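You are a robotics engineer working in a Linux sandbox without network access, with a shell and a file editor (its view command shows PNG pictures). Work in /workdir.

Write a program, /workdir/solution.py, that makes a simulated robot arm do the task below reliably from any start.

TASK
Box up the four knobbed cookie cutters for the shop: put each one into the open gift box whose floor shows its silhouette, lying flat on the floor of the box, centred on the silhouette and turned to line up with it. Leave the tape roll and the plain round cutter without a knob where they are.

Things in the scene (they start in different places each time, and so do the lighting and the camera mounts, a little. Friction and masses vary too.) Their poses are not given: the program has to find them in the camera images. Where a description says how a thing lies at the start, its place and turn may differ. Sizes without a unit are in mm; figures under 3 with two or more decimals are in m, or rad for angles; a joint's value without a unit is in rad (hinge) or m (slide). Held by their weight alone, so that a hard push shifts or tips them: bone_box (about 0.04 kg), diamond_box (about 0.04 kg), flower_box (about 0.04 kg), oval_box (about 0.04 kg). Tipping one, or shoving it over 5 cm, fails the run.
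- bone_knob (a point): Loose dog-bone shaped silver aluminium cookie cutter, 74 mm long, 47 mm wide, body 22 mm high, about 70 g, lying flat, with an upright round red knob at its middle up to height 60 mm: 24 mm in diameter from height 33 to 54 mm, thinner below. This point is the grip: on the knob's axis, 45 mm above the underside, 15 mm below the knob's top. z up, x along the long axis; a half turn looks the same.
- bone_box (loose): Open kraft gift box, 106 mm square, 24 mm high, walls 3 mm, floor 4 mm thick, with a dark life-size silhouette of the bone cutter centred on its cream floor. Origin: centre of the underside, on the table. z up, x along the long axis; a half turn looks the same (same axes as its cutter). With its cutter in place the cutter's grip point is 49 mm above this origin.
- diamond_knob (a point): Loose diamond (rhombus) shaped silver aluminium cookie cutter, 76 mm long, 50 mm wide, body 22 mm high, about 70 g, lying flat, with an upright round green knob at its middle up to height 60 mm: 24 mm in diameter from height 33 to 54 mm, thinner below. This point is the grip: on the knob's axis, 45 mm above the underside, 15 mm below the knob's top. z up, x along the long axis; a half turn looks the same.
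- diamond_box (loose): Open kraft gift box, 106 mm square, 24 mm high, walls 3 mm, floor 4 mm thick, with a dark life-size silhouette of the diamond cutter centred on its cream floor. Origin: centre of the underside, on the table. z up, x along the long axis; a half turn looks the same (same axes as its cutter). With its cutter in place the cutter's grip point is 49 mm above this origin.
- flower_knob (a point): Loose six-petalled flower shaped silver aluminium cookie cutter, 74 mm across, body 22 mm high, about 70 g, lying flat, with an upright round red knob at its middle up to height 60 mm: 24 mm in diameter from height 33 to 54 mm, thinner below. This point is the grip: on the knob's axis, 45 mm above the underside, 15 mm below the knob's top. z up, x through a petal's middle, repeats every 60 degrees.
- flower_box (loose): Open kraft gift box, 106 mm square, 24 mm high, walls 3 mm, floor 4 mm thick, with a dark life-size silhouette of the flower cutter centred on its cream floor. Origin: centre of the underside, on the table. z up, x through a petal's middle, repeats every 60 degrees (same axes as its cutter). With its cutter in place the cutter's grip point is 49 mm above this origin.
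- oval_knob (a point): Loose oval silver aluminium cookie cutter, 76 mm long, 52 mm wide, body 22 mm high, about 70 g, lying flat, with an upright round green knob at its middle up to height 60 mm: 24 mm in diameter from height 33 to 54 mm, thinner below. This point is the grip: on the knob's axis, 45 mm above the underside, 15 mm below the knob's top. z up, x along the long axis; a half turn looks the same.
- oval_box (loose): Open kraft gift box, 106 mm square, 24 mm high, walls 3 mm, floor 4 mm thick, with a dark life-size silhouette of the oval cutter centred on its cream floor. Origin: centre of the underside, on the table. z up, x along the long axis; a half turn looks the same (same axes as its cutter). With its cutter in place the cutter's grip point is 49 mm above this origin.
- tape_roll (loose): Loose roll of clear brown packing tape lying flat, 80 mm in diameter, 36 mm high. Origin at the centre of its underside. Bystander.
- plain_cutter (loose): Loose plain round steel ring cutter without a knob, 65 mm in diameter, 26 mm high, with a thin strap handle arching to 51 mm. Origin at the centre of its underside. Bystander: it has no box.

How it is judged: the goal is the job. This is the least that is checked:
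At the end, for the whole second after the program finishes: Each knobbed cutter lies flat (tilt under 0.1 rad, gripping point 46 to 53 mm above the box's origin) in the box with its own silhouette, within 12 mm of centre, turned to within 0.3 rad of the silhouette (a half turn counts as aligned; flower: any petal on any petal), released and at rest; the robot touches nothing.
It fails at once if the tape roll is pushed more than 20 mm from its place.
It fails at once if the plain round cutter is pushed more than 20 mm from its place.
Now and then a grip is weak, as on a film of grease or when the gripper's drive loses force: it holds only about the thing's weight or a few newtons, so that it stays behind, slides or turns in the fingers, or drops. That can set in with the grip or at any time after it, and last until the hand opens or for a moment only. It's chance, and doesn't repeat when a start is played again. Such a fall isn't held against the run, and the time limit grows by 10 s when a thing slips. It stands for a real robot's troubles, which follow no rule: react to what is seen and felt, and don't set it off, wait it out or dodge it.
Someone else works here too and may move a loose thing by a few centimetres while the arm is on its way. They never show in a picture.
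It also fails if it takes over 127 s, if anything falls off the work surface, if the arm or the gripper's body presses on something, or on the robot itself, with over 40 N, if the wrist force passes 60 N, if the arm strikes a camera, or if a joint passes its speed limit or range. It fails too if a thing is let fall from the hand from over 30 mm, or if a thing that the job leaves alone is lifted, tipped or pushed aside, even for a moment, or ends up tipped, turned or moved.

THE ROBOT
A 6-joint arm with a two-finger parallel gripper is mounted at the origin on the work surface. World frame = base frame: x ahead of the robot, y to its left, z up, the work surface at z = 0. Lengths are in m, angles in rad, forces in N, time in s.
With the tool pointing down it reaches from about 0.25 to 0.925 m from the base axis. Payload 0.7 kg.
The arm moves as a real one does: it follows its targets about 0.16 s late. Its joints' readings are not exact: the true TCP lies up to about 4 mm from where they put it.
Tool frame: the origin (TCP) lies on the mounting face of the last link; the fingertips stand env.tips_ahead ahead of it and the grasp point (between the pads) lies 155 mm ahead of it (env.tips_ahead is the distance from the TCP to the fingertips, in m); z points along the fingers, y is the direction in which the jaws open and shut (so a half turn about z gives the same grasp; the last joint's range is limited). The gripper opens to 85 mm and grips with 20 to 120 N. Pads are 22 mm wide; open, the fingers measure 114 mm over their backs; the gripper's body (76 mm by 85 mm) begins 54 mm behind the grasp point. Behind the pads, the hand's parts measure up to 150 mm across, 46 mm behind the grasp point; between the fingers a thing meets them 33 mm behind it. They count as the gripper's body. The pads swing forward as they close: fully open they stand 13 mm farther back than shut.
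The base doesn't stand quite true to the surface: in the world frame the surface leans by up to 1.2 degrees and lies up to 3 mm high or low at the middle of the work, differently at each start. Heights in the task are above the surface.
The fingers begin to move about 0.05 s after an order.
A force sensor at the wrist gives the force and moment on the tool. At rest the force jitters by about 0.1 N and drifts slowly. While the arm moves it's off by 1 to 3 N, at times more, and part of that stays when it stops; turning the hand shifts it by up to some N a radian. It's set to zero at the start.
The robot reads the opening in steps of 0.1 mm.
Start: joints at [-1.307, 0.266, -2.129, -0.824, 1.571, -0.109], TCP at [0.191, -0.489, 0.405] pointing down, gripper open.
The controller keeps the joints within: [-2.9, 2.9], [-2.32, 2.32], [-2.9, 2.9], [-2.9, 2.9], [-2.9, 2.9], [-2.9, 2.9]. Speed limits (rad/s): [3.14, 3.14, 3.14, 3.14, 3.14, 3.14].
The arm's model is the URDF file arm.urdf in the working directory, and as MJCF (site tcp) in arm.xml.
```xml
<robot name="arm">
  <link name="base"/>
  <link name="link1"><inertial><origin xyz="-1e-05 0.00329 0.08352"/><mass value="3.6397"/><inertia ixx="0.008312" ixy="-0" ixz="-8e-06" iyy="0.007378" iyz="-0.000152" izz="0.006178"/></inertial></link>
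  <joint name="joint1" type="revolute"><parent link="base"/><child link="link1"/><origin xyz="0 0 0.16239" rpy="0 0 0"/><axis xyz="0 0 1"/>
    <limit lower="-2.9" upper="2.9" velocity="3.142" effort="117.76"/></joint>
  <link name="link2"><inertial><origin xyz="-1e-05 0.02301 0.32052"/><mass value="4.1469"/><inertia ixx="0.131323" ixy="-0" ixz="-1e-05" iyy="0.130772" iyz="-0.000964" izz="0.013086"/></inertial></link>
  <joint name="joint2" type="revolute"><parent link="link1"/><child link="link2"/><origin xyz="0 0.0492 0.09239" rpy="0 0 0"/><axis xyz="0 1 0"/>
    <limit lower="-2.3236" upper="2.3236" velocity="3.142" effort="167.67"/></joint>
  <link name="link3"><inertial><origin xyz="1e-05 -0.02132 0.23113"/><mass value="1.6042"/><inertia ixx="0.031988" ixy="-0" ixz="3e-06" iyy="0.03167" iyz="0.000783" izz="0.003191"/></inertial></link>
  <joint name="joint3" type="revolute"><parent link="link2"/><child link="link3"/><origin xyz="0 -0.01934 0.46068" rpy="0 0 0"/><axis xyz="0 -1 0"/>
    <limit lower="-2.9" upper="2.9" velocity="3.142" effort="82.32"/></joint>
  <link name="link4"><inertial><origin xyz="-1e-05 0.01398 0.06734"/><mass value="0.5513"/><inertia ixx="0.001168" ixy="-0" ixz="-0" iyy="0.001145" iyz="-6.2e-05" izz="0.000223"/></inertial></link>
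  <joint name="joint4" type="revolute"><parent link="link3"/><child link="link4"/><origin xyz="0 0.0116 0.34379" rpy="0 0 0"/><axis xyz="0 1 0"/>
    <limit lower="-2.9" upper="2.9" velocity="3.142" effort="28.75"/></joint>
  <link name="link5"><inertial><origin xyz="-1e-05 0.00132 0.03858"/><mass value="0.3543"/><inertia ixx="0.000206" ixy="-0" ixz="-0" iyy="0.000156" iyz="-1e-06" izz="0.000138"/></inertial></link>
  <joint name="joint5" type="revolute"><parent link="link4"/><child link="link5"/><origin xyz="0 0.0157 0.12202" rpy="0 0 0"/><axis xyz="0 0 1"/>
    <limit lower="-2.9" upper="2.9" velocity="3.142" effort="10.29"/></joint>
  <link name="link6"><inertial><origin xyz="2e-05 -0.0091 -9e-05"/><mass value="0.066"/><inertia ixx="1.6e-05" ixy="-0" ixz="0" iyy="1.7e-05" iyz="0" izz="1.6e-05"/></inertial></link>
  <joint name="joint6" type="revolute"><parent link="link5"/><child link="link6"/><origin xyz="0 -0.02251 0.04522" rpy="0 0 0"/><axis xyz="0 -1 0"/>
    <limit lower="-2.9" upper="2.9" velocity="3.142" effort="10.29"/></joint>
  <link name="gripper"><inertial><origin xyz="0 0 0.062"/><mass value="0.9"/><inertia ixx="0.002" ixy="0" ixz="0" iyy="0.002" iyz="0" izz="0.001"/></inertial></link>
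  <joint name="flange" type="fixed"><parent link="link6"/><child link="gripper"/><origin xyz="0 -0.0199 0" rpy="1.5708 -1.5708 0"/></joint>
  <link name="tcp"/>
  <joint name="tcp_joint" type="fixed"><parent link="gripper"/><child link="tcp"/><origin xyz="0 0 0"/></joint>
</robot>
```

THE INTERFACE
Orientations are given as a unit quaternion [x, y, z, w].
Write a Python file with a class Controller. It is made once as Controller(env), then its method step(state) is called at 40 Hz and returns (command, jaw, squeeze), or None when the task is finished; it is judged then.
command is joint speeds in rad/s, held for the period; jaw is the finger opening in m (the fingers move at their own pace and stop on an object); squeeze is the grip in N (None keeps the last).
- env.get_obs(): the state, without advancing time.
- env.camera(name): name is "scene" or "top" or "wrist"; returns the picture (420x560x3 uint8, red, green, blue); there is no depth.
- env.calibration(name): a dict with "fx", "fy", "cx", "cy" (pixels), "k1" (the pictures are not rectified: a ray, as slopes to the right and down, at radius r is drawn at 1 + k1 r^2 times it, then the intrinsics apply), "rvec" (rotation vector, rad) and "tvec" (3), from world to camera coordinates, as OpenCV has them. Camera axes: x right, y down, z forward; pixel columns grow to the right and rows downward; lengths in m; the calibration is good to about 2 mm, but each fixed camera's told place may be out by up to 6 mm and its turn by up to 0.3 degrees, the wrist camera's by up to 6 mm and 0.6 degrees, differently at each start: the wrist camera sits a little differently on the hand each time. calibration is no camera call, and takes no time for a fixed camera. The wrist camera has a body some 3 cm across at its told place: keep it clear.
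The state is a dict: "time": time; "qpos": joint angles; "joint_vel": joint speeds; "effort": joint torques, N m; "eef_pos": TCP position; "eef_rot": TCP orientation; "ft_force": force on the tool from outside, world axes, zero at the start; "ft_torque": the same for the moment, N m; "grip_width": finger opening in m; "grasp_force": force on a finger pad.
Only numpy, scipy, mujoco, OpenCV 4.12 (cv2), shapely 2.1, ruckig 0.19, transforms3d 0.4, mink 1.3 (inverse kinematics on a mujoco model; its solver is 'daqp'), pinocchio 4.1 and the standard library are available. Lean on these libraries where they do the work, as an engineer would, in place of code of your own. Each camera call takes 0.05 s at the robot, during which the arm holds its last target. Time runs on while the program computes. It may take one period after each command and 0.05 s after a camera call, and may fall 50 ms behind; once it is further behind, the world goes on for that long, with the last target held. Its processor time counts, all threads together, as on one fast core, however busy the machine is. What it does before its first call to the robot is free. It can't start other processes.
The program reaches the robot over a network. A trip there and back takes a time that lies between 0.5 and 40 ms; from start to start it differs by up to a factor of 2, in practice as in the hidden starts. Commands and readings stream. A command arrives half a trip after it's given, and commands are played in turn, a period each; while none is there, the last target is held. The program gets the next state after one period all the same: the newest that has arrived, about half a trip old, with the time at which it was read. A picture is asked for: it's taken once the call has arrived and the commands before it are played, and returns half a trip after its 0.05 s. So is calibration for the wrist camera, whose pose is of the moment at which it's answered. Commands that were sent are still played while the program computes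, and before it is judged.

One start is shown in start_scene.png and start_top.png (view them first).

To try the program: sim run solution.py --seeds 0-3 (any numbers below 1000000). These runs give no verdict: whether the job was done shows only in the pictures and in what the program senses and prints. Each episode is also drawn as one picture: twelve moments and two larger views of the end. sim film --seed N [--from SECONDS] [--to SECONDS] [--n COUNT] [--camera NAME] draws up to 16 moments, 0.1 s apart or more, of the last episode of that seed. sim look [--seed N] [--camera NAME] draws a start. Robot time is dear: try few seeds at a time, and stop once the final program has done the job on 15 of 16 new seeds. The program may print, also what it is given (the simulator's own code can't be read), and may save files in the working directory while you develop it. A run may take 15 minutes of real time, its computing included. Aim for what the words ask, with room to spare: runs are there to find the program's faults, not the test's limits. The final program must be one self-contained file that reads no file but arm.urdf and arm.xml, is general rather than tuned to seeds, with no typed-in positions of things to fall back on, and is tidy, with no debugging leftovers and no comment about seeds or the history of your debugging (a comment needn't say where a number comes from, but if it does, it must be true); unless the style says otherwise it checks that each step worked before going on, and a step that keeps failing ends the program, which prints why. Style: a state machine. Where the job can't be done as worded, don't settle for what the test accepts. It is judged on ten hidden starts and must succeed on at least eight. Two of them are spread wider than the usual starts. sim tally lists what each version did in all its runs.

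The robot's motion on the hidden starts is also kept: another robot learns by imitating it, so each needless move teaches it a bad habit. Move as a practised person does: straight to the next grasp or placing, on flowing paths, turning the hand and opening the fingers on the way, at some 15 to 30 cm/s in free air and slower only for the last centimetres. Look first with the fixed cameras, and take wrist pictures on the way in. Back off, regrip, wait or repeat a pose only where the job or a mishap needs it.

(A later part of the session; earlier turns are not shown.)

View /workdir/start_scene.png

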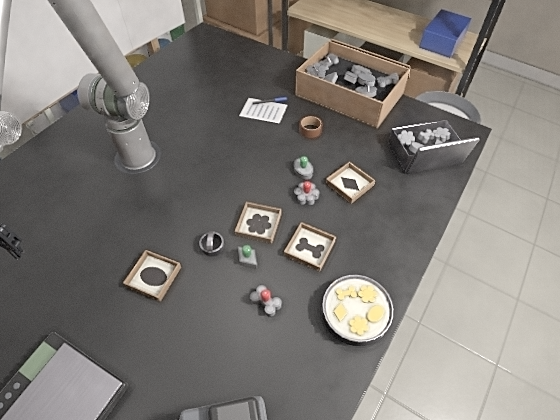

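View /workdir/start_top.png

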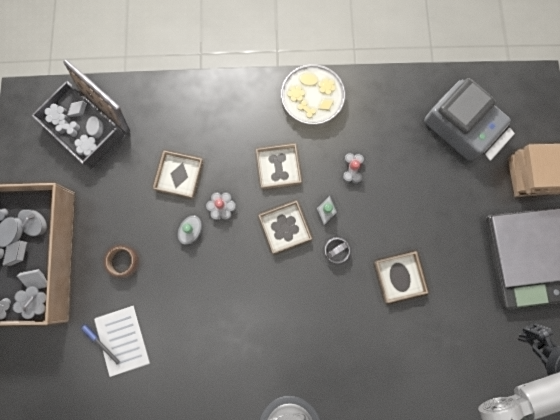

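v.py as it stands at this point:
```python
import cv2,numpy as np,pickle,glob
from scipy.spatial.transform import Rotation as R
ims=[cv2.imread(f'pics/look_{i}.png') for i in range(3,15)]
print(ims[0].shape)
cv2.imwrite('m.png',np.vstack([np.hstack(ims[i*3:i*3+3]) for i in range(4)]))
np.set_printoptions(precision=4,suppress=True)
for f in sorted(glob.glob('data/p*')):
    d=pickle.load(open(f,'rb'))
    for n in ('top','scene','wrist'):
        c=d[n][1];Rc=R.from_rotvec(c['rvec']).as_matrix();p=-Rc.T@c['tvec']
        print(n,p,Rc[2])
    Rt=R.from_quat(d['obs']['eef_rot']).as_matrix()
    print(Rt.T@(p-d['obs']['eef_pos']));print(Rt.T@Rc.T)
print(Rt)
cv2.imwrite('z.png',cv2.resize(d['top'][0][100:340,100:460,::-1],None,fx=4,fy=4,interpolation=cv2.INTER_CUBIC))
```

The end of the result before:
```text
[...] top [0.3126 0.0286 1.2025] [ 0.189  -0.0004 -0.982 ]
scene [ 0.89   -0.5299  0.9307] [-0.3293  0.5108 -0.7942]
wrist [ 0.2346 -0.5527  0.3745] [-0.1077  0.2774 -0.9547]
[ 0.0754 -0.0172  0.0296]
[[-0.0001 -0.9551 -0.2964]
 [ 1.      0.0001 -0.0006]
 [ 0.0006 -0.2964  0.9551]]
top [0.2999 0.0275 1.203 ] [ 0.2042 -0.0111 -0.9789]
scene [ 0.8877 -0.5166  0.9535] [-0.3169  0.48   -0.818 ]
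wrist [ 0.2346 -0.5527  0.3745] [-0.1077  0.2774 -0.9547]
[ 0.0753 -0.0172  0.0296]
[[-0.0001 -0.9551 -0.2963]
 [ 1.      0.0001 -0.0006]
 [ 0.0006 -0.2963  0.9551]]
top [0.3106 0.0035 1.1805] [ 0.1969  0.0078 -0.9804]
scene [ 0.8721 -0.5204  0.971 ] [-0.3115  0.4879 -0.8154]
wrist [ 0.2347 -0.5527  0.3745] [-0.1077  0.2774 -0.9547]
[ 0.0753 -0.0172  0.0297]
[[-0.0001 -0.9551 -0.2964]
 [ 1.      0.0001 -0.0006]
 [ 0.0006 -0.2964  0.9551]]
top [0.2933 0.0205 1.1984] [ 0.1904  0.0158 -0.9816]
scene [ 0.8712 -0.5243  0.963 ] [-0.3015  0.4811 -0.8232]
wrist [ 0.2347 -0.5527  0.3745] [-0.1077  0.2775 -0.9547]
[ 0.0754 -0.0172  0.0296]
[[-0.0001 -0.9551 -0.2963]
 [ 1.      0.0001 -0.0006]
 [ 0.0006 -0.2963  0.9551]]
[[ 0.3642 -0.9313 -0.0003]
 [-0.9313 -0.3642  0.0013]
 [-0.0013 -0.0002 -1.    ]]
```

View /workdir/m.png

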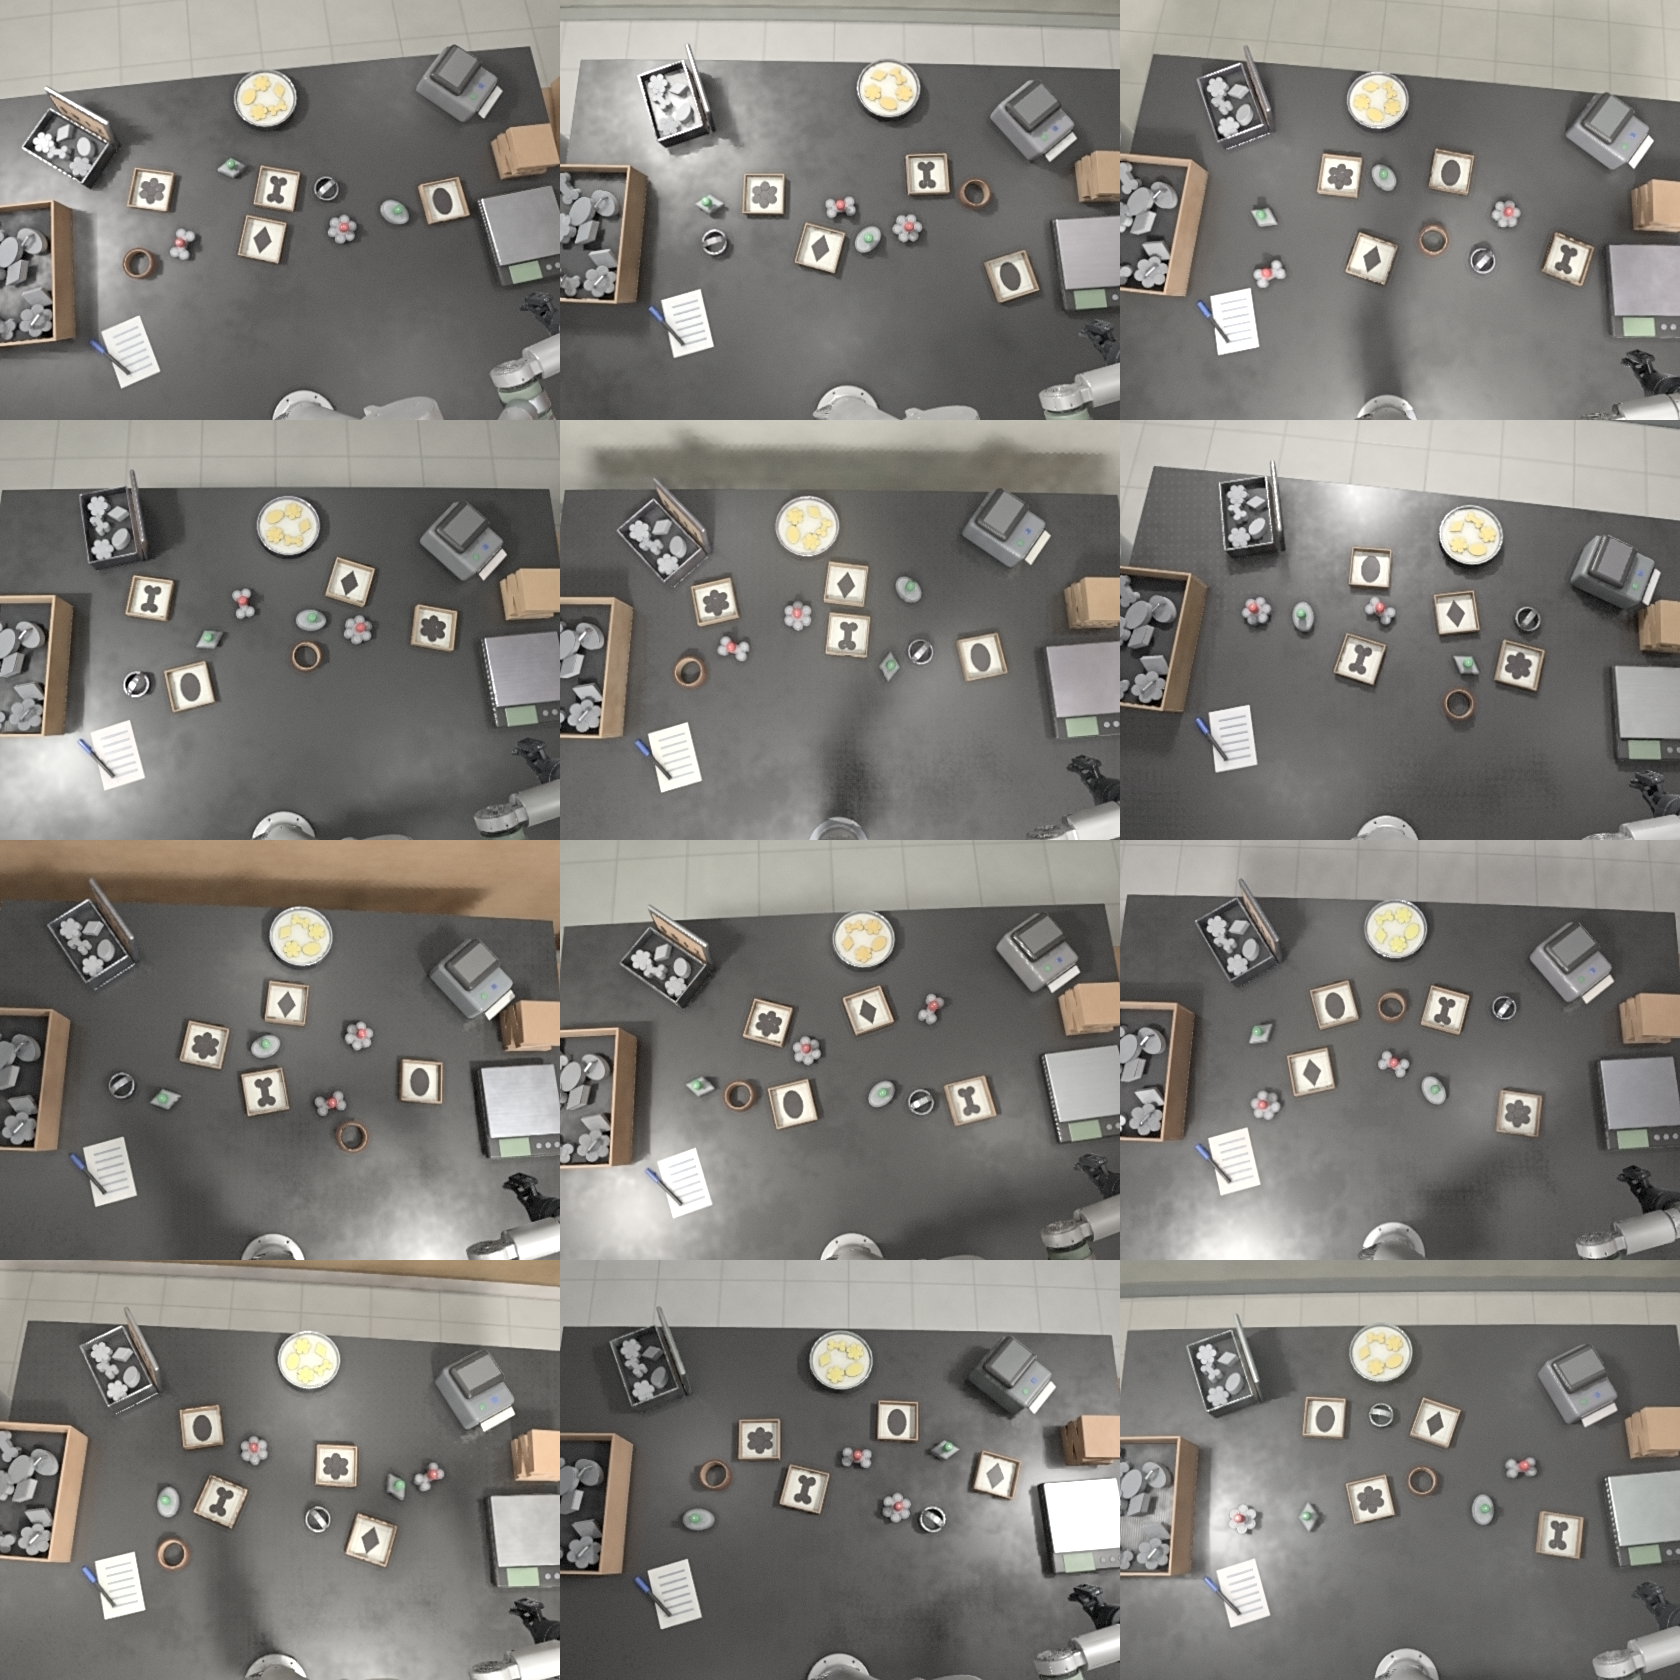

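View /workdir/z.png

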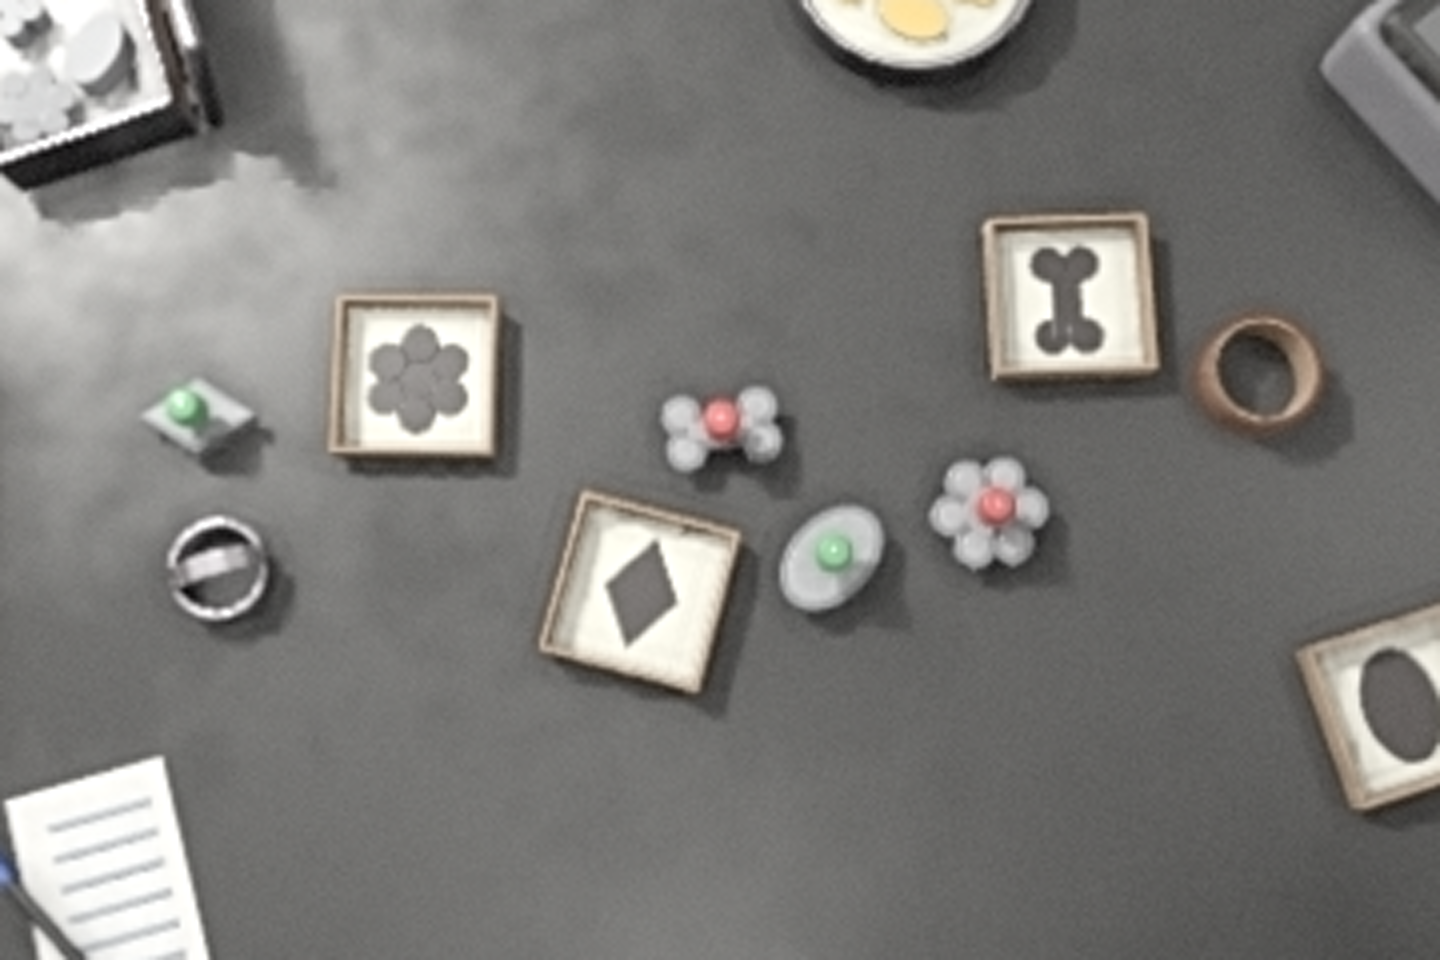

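```bash
cd /workdir; cat > probe2.py <<'E'
import numpy as np, pickle, time, os, cv2, mujoco
from scipy.spatial.transform import Rotation as R
def proj(c,P):
    X=R.from_rotvec(c['rvec']).apply(P)+c['tvec'];u=X[:,:2]/X[:,2:];u=u*(1+c['k1']*(u**2).sum(1,keepdims=True))
    return u*[c['fx'],c['fy']]+[c['cx'],c['cy']]
def bird(im,c,z,s=.0025):
    X,Y=np.meshgrid(np.arange(.25,.78,s),np.arange(-.5,.5,s),indexing='ij')
    uv=proj(c,np.c_[X.ravel(),Y.ravel(),np.full(X.size,z)]).reshape(*X.shape,2).astype('f4')
    return cv2.remap(im,uv,None,cv2.INTER_LINEAR),X,Y
class Controller:
    def __init__(s, env):
        s.env=env; s.m=mujoco.MjModel.from_xml_path('arm.xml'); s.d=mujoco.MjData(s.m)
        s.log=[];s.pics=[];s.g=s.run()
    def ik(s,q,p,yaw):
        q=q.copy();Rd=R.from_euler('z',yaw).as_matrix()@np.diag([1,-1,-1])
        for i in range(3):
            s.d.qpos[:]=q;mujoco.mj_kinematics(s.m,s.d);mujoco.mj_comPos(s.m,s.d)
            J=np.zeros((6,6));mujoco.mj_jacSite(s.m,s.d,J[:3],J[3:],0)
            e=np.r_[p+[0,0,.155]-s.d.site_xpos[0],R.from_matrix(Rd@s.d.site_xmat[0].reshape(3,3).T).as_rotvec()]
            q+=np.linalg.solve(J,e)
        return q
    def pic(s,tag):
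        o0=s.env.get_obs();im=s.env.camera('wrist');o1=s.env.get_obs()
        s.pics.append(dict(tag=tag,im=im,o0=o0,o1=o1,n=len(s.log)))
    def go(s,x,T,shots=()):
        x=np.array(x,float);n=int(T*40);x0=s.x
        for i in range(1,n+1):
            u=i/n;s.x=x0+(x-x0)*(10*u**3-15*u**4+6*u**5)
            q=s.ik(s.q,s.x[:3],s.x[3]);v=(q-s.q)*40;s.q=q
            yield v,s.jaw,40
            if i in shots: s.pic('mov')
    def wait(s,T):
        for i in range(int(T*40)): yield np.zeros(6),s.jaw,40
    def run(s):
        st=s.st;s.q=st['qpos'].copy();Rt=R.from_quat(st['eef_rot']).as_matrix()
        s.x=np.r_[st['eef_pos']-[0,0,.155],np.arctan2(Rt[1,0],Rt[0,0])];s.jaw=.085
        s.cal={n:s.env.calibration(n) for n in('top','scene','wrist')};s.o=s.env.get_obs()
        s.top=s.env.camera('top');s.scene=s.env.camera('scene');s.pic('start')
        b,X,Y=bird(s.top,s.cal['top'],.055);b=b.astype(int);K=[]
        for m in (b[...,0]-b[...,1]>60)&(abs(b[...,1]-b[...,2])<18), (b[...,1]-b[...,0]>30)&(b[...,1]-b[...,2]>20):
            n,l,stt,c=cv2.connectedComponentsWithStats(m.astype('u1'))
            for i in np.argsort(-stt[1:,4])[:2]+1: K.append([X[l==i].mean(),Y[l==i].mean()])
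        b,X,Y=bird(s.top,s.cal['top'],.004);g=b.mean(2).astype('f4')
        yy,xx=np.mgrid[-19:20,-19:20];r=np.hypot(xx,yy)
        t=np.where(r<7,-1./(r<7).sum(),0)+np.where((r>14)&(r<18),1./((r>14)&(r<18)).sum(),0)
        f=cv2.filter2D(g,-1,t);B=[]
        for i in range(4):
            k=np.unravel_index(f.argmax(),f.shape);B.append([X[k],Y[k]]);f[np.hypot(X-X[k],Y-Y[k])<.08]=-99
        print(K,B)
        s.jaw=.05
        allp=sorted([(p[1],p[0],'k') for p in K]+[(p[1],p[0],'b') for p in B])
        for y,x,k in allp:
            yaw=np.arctan2(y,x)
            yield from s.go([x,y,.13,yaw],max(.9,np.linalg.norm(s.x[:2]-[x,y])/.15),shots=(20,28))
            yield from s.wait(.4);s.pic(k+'hi')
            if k=='k':
                yield from s.go([x,y,.09,yaw],.5);yield from s.wait(.3);s.pic('klo')
                yield from s.go([x,y,.13,yaw],.4)
        pickle.dump(dict(log=s.log,pics=s.pics,cal=s.cal,o=s.o,top=s.top,scene=s.scene),open('data/w%d.pkl'%os.getpid(),'wb'))
    def step(s,st):
        s.st=st;r=next(s.g,None);s.log.append((st,s.q.copy()));return r
E
time sim run probe2.py --seeds 12-13; ls data pics
```

```text
seed 12: ran (23.19 s, 0.05 s of it while the program computed)
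  peaks (forces smoothed over 0.04 s; joint_speed as a share of its limit): {'wrist_N': 1.16, 'joint_speed': 0.24}
  printed:
    [[np.float64(0.5732500000000004), np.float64(-0.040166666666666254)], [np.float64(0.44212500000000016), np.float64(-0.14249999999999968)], [np.float64(0.4076111111111112), np.float64(0.3639444444444452)], [np.float64(0.598295454545455), np.float64(-0.2752272727272725)]] [[np.float64(0.6800000000000004), np.float64(-0.1474999999999997)], [np.float64(0.6250000000000003), np.float64(0.22000000000000064)], [np.float64(0.5350000000000003), np.float64(-0.4149999999999999)], [np.float64(0.25), np.float64(0.49750000000000094)]]
seed 13: ran (23.22 s)
  peaks (forces smoothed over 0.04 s; joint_speed as a share of its limit): {'wrist_N': 1.33, 'joint_speed': 0.26}; upsets: ['bone_cutter was moved 32 mm at 1.4 s']
  printed:
    [[np.float64(0.5411206896551727), np.float64(-0.3049999999999998)], [np.float64(0.41333333333333344), np.float64(0.42166666666666747)], [np.float64(0.4318452380952382), np.float64(-0.19976190476190447)], [np.float64(0.4179000000000002), np.float64(0.25120000000000064)]] [[np.float64(0.6700000000000004), np.float64(-0.08749999999999963)], [np.float64(0.4625000000000002), np.float64(0.09000000000000052)], [np.float64(0.6875000000000004), np.float64(0.21250000000000058)], [np.float64(0.3800000000000001), np.float64(-0.4074999999999999)]]
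seed 12 drawn, picture: /workdir/pics/film_6_12.png
seed 13 drawn, picture: /workdir/pics/film_6_13.png
2 run
data:
p0_1080.pkl
p1_1082.pkl
p2_1081.pkl
p3_1084.pkl
w2266.pkl
w2267.pkl

pics:
film_6_12.png
film_6_13.png
look_1.png
look_10.png
look_11.png
look_12.png
look_13.png
look_14.png
look_2.png
look_3.png
look_4.png
look_5.png
look_6.png
look_7.png
look_8.png
look_9.png

real	0m31.375s
user	0m0.028s
sys	0m0.016s
```

```bash
cd /workdir; cat > v.py <<'E'
import cv2,numpy as np,pickle,glob
np.set_printoptions(precision=4,suppress=True,linewidth=150)
for j,f in enumerate(sorted(glob.glob('data/w*'))):
    d=pickle.load(open(f,'rb'))
    ims=[p['im'][...,::-1] for p in d['pics'] if p['tag'] not in('mov','start')]
    cv2.imwrite(f'm{j}.png',np.vstack([np.hstack(ims[i*3:i*3+3]) for i in range(4)]))
    L=d['log']
    for p in d['pics'][:8]: print(p['tag'],L[p['n']-1][0]['time'],p['o0']['time'],p['o1']['time'],L[p['n']][0]['time'],L[p['n']+1][0]['time'])
    print([ (L[p['n']][1]-p['o1']['qpos'])*1000 for p in d['pics'] if p['tag']=='klo'])
for i in range(0,100,1): print(i,round(L[i][0]['time'],3),L[i][1][[0,1,5]],L[i][0]['qpos'][[0,1,5]],L[i][0]['joint_vel'][0].round(3),L[i][0]['ft_force'].round(1))
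E
python3 v.py
```

View /workdir/m0.png

View /workdir/m1.png

```text
start 21.7583 0.1333 0.2 0.0 0.225
mov 0.675 0.7 0.7667 0.7 0.7917
mov 0.9417 0.9667 1.0333 0.9667 1.0583
bhi 3.0333 3.0583 3.125 3.0583 3.15
mov 3.6 3.625 3.6833 3.625 3.7083
mov 3.8583 3.8833 3.95 3.8833 3.975
khi 4.625 4.65 4.7083 4.65 4.7333
klo 5.4833 5.5083 5.575 5.5083 5.6
[array([-0.231 ,  0.7674, -0.3295,  0.5396,  0.0051, -0.0656]), array([-0.0143,  2.5994, -0.5828,  0.4507,  0.0143, -0.0029]), array([ 0.0214,  0.5356, -1.6388,  0.0045, -0.0051, -0.0257]), array([-0.0259,  1.9757, -0.6198,  0.48  ,  0.0211,  0.0355])]
start 21.875 0.15 0.2167 0.0 0.2417
mov 0.6917 0.7167 0.7833 0.7167 0.8083
mov 0.9583 0.9833 1.05 0.9833 1.075
bhi 2.075 2.1 2.1667 2.1 2.1917
mov 2.6417 2.6667 2.7333 2.6667 2.7583
mov 2.9083 2.9333 3.0083 2.9333 3.0333
khi 3.9333 3.9583 4.025 3.9583 4.05
klo 4.8 4.825 4.8917 4.825 4.9167
[array([-0.2142,  0.1419, -1.2509,  0.203 , -0.0502, -0.028 ]), array([-0.0679,  2.5125, -0.5628,  0.455 ,  0.0028, -0.0063]), array([-0.0695,  2.454 , -0.5559,  0.4431, -0.0046,  0.0168]), array([-0.2382,  0.4368, -1.512 ,  0.0883,  0.003 , -0.0758])]
0 0.0 [-1.3071  0.2665 -0.1091] [-1.3071  0.2662 -0.1091] 0.001 [0. 0. 0.]
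1 0.242 [-1.3069  0.2666 -0.1091] [-1.3071  0.2662 -0.1091] -0.001 [-0.1  0.1  0.1]
2 0.267 [-1.3065  0.2669 -0.1091] [-1.3071  0.2662 -0.1091] -0.001 [-0.   0.  -0.1]
3 0.292 [-1.3057  0.2673 -0.1091] [-1.3071  0.2662 -0.1091] 0.001 [-0.  -0.1 -0.1]
4 0.317 [-1.3044  0.268  -0.109 ] [-1.3071  0.2662 -0.1091] -0.001 [ 0.3  0.  -0.3]
5 0.342 [-1.3026  0.269  -0.109 ] [-1.3071  0.2662 -0.1091] 0.0 [0.2 0.  0. ]
6 0.367 [-1.3002  0.2703 -0.1089] [-1.3071  0.2662 -0.1091] -0.0 [0.1 0.  0. ]
7 0.392 [-1.2971  0.2721 -0.1088] [-1.3071  0.2662 -0.1091] -0.0 [0.2 0.1 0.1]
8 0.417 [-1.2932  0.2742 -0.1087] [-1.3071  0.2662 -0.1091] 0.0 [ 0.2  0.2 -0. ]
9 0.442 [-1.2887  0.2768 -0.1085] [-1.3071  0.2662 -0.1091] -0.001 [ 0.3  0.4 -0.1]
10 0.467 [-1.2833  0.2799 -0.1083] [-1.3069  0.2662 -0.1091] 0.02 [-0.4 -0.1 -0.1]
11 0.492 [-1.2772  0.2834 -0.1081] [-1.3061  0.2662 -0.1091] 0.044 [-0.5  0.5  0.4]
12 0.517 [-1.2703  0.2875 -0.1079] [-1.3047  0.2666 -0.1091] 0.072 [-0.2  0.8  0.6]
13 0.542 [-1.2627  0.2922 -0.1076] [-1.3025  0.2675 -0.1091] 0.101 [0.5 0.5 0.3]
14 0.567 [-1.2543  0.2974 -0.1073] [-1.2996  0.2689 -0.1091] 0.132 [0.4 0.1 0.6]
15 0.592 [-1.2451  0.3031 -0.1069] [-1.2959  0.2708 -0.1091] 0.162 [-0.7 -0.4  0.3]
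16 0.617 [-1.2353  0.3095 -0.1065] [-1.2915  0.2734 -0.1091] 0.194 [-0.2 -0.5  0.6]
17 0.642 [-1.2248  0.3164 -0.1061] [-1.2863  0.2765 -0.1091] 0.224 [0.  0.1 0.6]
18 0.667 [-1.2138  0.3238 -0.1057] [-1.2803  0.2801 -0.1091] 0.254 [0.  0.8 0.6]
19 0.692 [-1.2021  0.3318 -0.1052] [-1.2735  0.2843 -0.1087] 0.285 [-0.2 -0.1 -0.3]
20 0.717 [-1.19    0.3404 -0.1048] [-1.266   0.2889 -0.1083] 0.315 [0.6 0.3 1.3]
21 0.808 [-1.1775  0.3494 -0.1043] [-1.2335  0.3099 -0.1071] 0.35 [ 4.1 -0.7  0.7]
22 0.833 [-1.1646  0.3589 -0.1038] [-1.2253  0.3155 -0.1068] 0.299 [ 4.  -0.5  0.1]
23 0.858 [-1.1515  0.3688 -0.1033] [-1.2184  0.3203 -0.1065] 0.258 [ 2.  -0.1 -0.2]
24 0.883 [-1.1382  0.3791 -0.1029] [-1.2121  0.3246 -0.1062] 0.257 [ 0.3 -0.3 -0.3]
25 0.908 [-1.1247  0.3897 -0.1025] [-1.2053  0.3292 -0.1059] 0.285 [-1.6 -1.3  0.6]
26 0.933 [-1.1112  0.4006 -0.1021] [-1.1976  0.3344 -0.1055] 0.33 [-1.9 -1.6  0.5]
27 0.958 [-1.0977  0.4116 -0.1017] [-1.1889  0.3405 -0.1052] 0.375 [-0.8 -2.3  0.9]
28 0.983 [-1.0844  0.4227 -0.1014] [-1.179   0.3475 -0.1048] 0.415 [ 0.2 -1.   2.2]
29 1.075 [-1.0713  0.4339 -0.1011] [-1.1369  0.3795 -0.1034] 0.447 [ 1.8 -2.2  0.3]
30 1.1 [-1.0584  0.445  -0.1009] [-1.1266  0.3879 -0.1031] 0.38 [ 2.1 -1.  -0.9]
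31 1.125 [-1.0458  0.456  -0.1008] [-1.118   0.3949 -0.1029] 0.32 [ 2.   1.  -0.8]
32 1.15 [-1.0337  0.4667 -0.1007] [-1.1103  0.4012 -0.1027] 0.308 [ 0.9 -0.1  0.2]
33 1.175 [-1.022   0.4772 -0.1006] [-1.1024  0.4075 -0.1024] 0.329 [ 0.2 -0.4  0. ]
34 1.2 [-1.0109  0.4874 -0.1006] [-1.0937  0.4144 -0.1022] 0.361 [-0.3 -0.3  0.6]
35 1.225 [-1.0003  0.4972 -0.1007] [-1.0843  0.4221 -0.102 ] 0.395 [-1.3 -0.7 -1.6]
36 1.25 [-0.9903  0.5064 -0.1008] [-1.0742  0.4306 -0.1018] 0.42 [-0.2  0.1 -0.5]
37 1.275 [-0.981   0.5152 -0.1009] [-1.0634  0.4397 -0.1017] 0.438 [-1.   1.1  0.1]
38 1.3 [-0.9724  0.5233 -0.1011] [-1.0523  0.4493 -0.1015] 0.445 [-0.3  0.7 -0.5]
39 1.325 [-0.9644  0.5309 -0.1013] [-1.0411  0.4593 -0.1015] 0.448 [-0.4  0.1 -1. ]
40 1.35 [-0.9573  0.5378 -0.1015] [-1.03    0.4692 -0.1014] 0.439 [-1.   1.1 -0.6]
41 1.375 [-0.9508  0.544  -0.1017] [-1.0191  0.4791 -0.1014] 0.428 [ 1.   2.2 -1.4]
42 1.4 [-0.9451  0.5496 -0.1018] [-1.0086  0.4888 -0.1014] 0.413 [-0.2  2.8 -1.1]
43 1.425 [-0.9401  0.5544 -0.102 ] [-0.9986  0.4981 -0.1014] 0.392 [-0.2  2.1 -1.5]
44 1.45 [-0.9359  0.5586 -0.1022] [-0.989   0.5071 -0.1014] 0.369 [ 0.7  0.9 -1.4]
45 1.475 [-0.9324  0.5621 -0.1023] [-0.9801  0.5155 -0.1014] 0.343 [ 1.4 -0.3 -1.3]
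46 1.5 [-0.9295  0.5649 -0.1025] [-0.9718  0.5233 -0.1014] 0.318 [2.4 0.6 0.3]
47 1.525 [-0.9272  0.5671 -0.1026] [-0.9642  0.5306 -0.1014] 0.29 [ 1.1 -0.   0.5]
48 1.55 [-0.9256  0.5688 -0.1027] [-0.9573  0.5372 -0.1014] 0.262 [ 0.3  0.6 -0.6]
49 1.575 [-0.9244  0.5699 -0.1027] [-0.9511  0.5432 -0.1014] 0.232 [ 0.7  1.1 -0.4]
50 1.6 [-0.9236  0.5707 -0.1027] [-0.9457  0.5485 -0.1014] 0.202 [ 1.4  1.5 -0.5]
51 1.625 [-0.9232  0.5711 -0.1028] [-0.9409  0.5531 -0.1014] 0.173 [ 1.6  1.8 -0.2]
52 1.65 [-0.9231  0.5712 -0.1028] [-0.9369  0.5571 -0.1014] 0.148 [ 0.6  0.1 -0.1]
53 1.675 [-0.9231  0.5712 -0.1028] [-0.9336  0.5603 -0.1014] 0.121 [ 1.   0.6 -0.4]
54 1.7 [-0.9231  0.5712 -0.1028] [-0.9309  0.563  -0.1014] 0.096 [ 1.5 -0.4  0.2]
55 1.725 [-0.9231  0.5712 -0.1028] [-0.9287  0.5651 -0.1014] 0.074 [ 1.6 -0.1  0.6]
56 1.75 [-0.9231  0.5712 -0.1028] [-0.9271  0.5667 -0.1014] 0.054 [ 1.1 -0.1  0.5]
57 1.775 [-0.9231  0.5712 -0.1028] [-0.926   0.5678 -0.1014] 0.04 [ 0.4 -0.2  0.5]
58 1.8 [-0.9231  0.5712 -0.1028] [-0.9252  0.5686 -0.1014] 0.026 [0.2 0.3 0. ]
59 1.825 [-0.9231  0.5712 -0.1028] [-0.9246  0.5691 -0.1014] 0.017 [ 0.3  0.5 -0. ]
60 1.85 [-0.9231  0.5712 -0.1028] [-0.9243  0.5695 -0.1016] 0.009 [0.3 0.2 0.1]
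61 1.875 [-0.9231  0.5712 -0.1028] [-0.9241  0.5696 -0.1018] 0.005 [ 0.3 -0.1  0.2]
62 1.9 [-0.9231  0.5712 -0.1028] [-0.924   0.5697 -0.1019] 0.003 [ 0.1 -0.2  0.2]
63 1.925 [-0.9231  0.5712 -0.1028] [-0.9239  0.5698 -0.102 ] 0.002 [ 0.1 -0.4  0.1]
64 1.95 [-0.9231  0.5712 -0.1028] [-0.924   0.5698 -0.1021] 0.0 [ 0.3 -0.3  0.1]
65 1.975 [-0.9231  0.5712 -0.1028] [-0.9239  0.5698 -0.1021] -0.0 [ 0.4 -0.2  0.1]
66 2.0 [-0.9231  0.5712 -0.1028] [-0.9239  0.5699 -0.1022] -0.0 [ 0.4 -0.1 -0.1]
67 2.025 [-0.9231  0.5712 -0.1028] [-0.9239  0.5699 -0.1023] 0.0 [ 0.4  0.1 -0.1]
68 2.05 [-0.9231  0.5712 -0.1028] [-0.9239  0.57   -0.1023] 0.002 [0.3 0.  0.1]
69 2.075 [-0.9231  0.5712 -0.1028] [-0.9238  0.57   -0.1023] 0.001 [ 0.4 -0.2  0.1]
70 2.1 [-0.923   0.5712 -0.1028] [-0.9238  0.5701 -0.1024] 0.002 [0.2 0.1 0.2]
71 2.192 [-0.9229  0.5713 -0.1027] [-0.9236  0.5703 -0.1025] 0.001 [0.2 0.1 0. ]
72 2.217 [-0.9224  0.5713 -0.1027] [-0.9235  0.5703 -0.1025] 0.003 [ 0.3 -0.1  0. ]
73 2.242 [-0.9215  0.5714 -0.1026] [-0.9235  0.5704 -0.1025] 0.003 [0.1 0.1 0. ]
74 2.267 [-0.9201  0.5716 -0.1025] [-0.9234  0.5705 -0.1026] 0.003 [ 0.2 -0.2 -0. ]
75 2.292 [-0.9182  0.5718 -0.1023] [-0.9234  0.5705 -0.1026] 0.003 [ 0.2 -0.  -0. ]
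76 2.317 [-0.9155  0.5721 -0.102 ] [-0.9233  0.5705 -0.1026] 0.005 [ 0.1 -0.1 -0. ]
77 2.342 [-0.9122  0.5724 -0.1016] [-0.9231  0.5706 -0.1026] 0.012 [ 0.2 -0.4 -0.1]
78 2.367 [-0.9081  0.5729 -0.1012] [-0.9226  0.5706 -0.1026] 0.02 [-0.  -0.3 -0.2]
79 2.392 [-0.9032  0.5735 -0.1007] [-0.922   0.5708 -0.1026] 0.032 [-0.6 -0.   0.4]
80 2.417 [-0.8976  0.5742 -0.1002] [-0.921   0.5709 -0.1026] 0.048 [-0.2 -0.5  0.1]
81 2.442 [-0.8912  0.575  -0.0995] [-0.9196  0.5711 -0.1026] 0.066 [-0.5 -0.4 -0. ]
82 2.467 [-0.884   0.5759 -0.0988] [-0.9176  0.5713 -0.1026] 0.087 [-0.1 -0.3 -0.2]
83 2.492 [-0.8761  0.577  -0.0981] [-0.9151  0.5716 -0.1026] 0.114 [0.3 0.4 1. ]
84 2.517 [-0.8675  0.5782 -0.0973] [-0.9119  0.572  -0.1026] 0.14 [-0.9 -0.4  0.3]
85 2.542 [-0.8583  0.5795 -0.0965] [-0.9081  0.5724 -0.1026] 0.168 [-0.7  0.2  0.4]
86 2.567 [-0.8485  0.581  -0.0957] [-0.9036  0.573  -0.1026] 0.198 [-0.3  0.9 -0.2]
87 2.592 [-0.8381  0.5826 -0.0948] [-0.8982  0.5737 -0.1019] 0.227 [-0.2 -0.8  1.2]
88 2.617 [-0.8272  0.5845 -0.094 ] [-0.8922  0.5744 -0.1011] 0.257 [0.2 0.3 0.1]
89 2.642 [-0.816   0.5864 -0.0932] [-0.8854  0.5753 -0.1003] 0.286 [-0.4 -0.4  0. ]
90 2.667 [-0.8045  0.5885 -0.0924] [-0.8779  0.5763 -0.0995] 0.316 [-0.6 -0.4 -1.1]
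91 2.758 [-0.7927  0.5908 -0.0917] [-0.8457  0.5811 -0.0969] 0.348 [0.9 0.7 0.2]
92 2.783 [-0.7807  0.5932 -0.091 ] [-0.8376  0.5824 -0.0962] 0.298 [1.4 0.8 1.3]
93 2.808 [-0.7687  0.5957 -0.0904] [-0.8307  0.5834 -0.0956] 0.255 [0.5 0.3 0.3]
94 2.833 [-0.7567  0.5984 -0.0899] [-0.8245  0.5845 -0.095 ] 0.246 [-0.6  0.1  0.1]
95 2.858 [-0.7448  0.6011 -0.0895] [-0.8181  0.5856 -0.0944] 0.269 [ 0.5 -0.5  0.3]
96 2.883 [-0.733   0.6039 -0.0892] [-0.811   0.5869 -0.0938] 0.307 [-1.2 -0.6  0.5]
97 2.908 [-0.7215  0.6068 -0.0889] [-0.8028  0.5884 -0.0933] 0.346 [-1.2 -0.3  0. ]
98 2.933 [-0.7103  0.6098 -0.0888] [-0.7936  0.5902 -0.0928] 0.381 [-0.1 -1.   0.1]
99 3.033 [-0.6994  0.6127 -0.0887] [-0.7522  0.5991 -0.0909] 0.384 [-0.2  0.9 -0.5]
```

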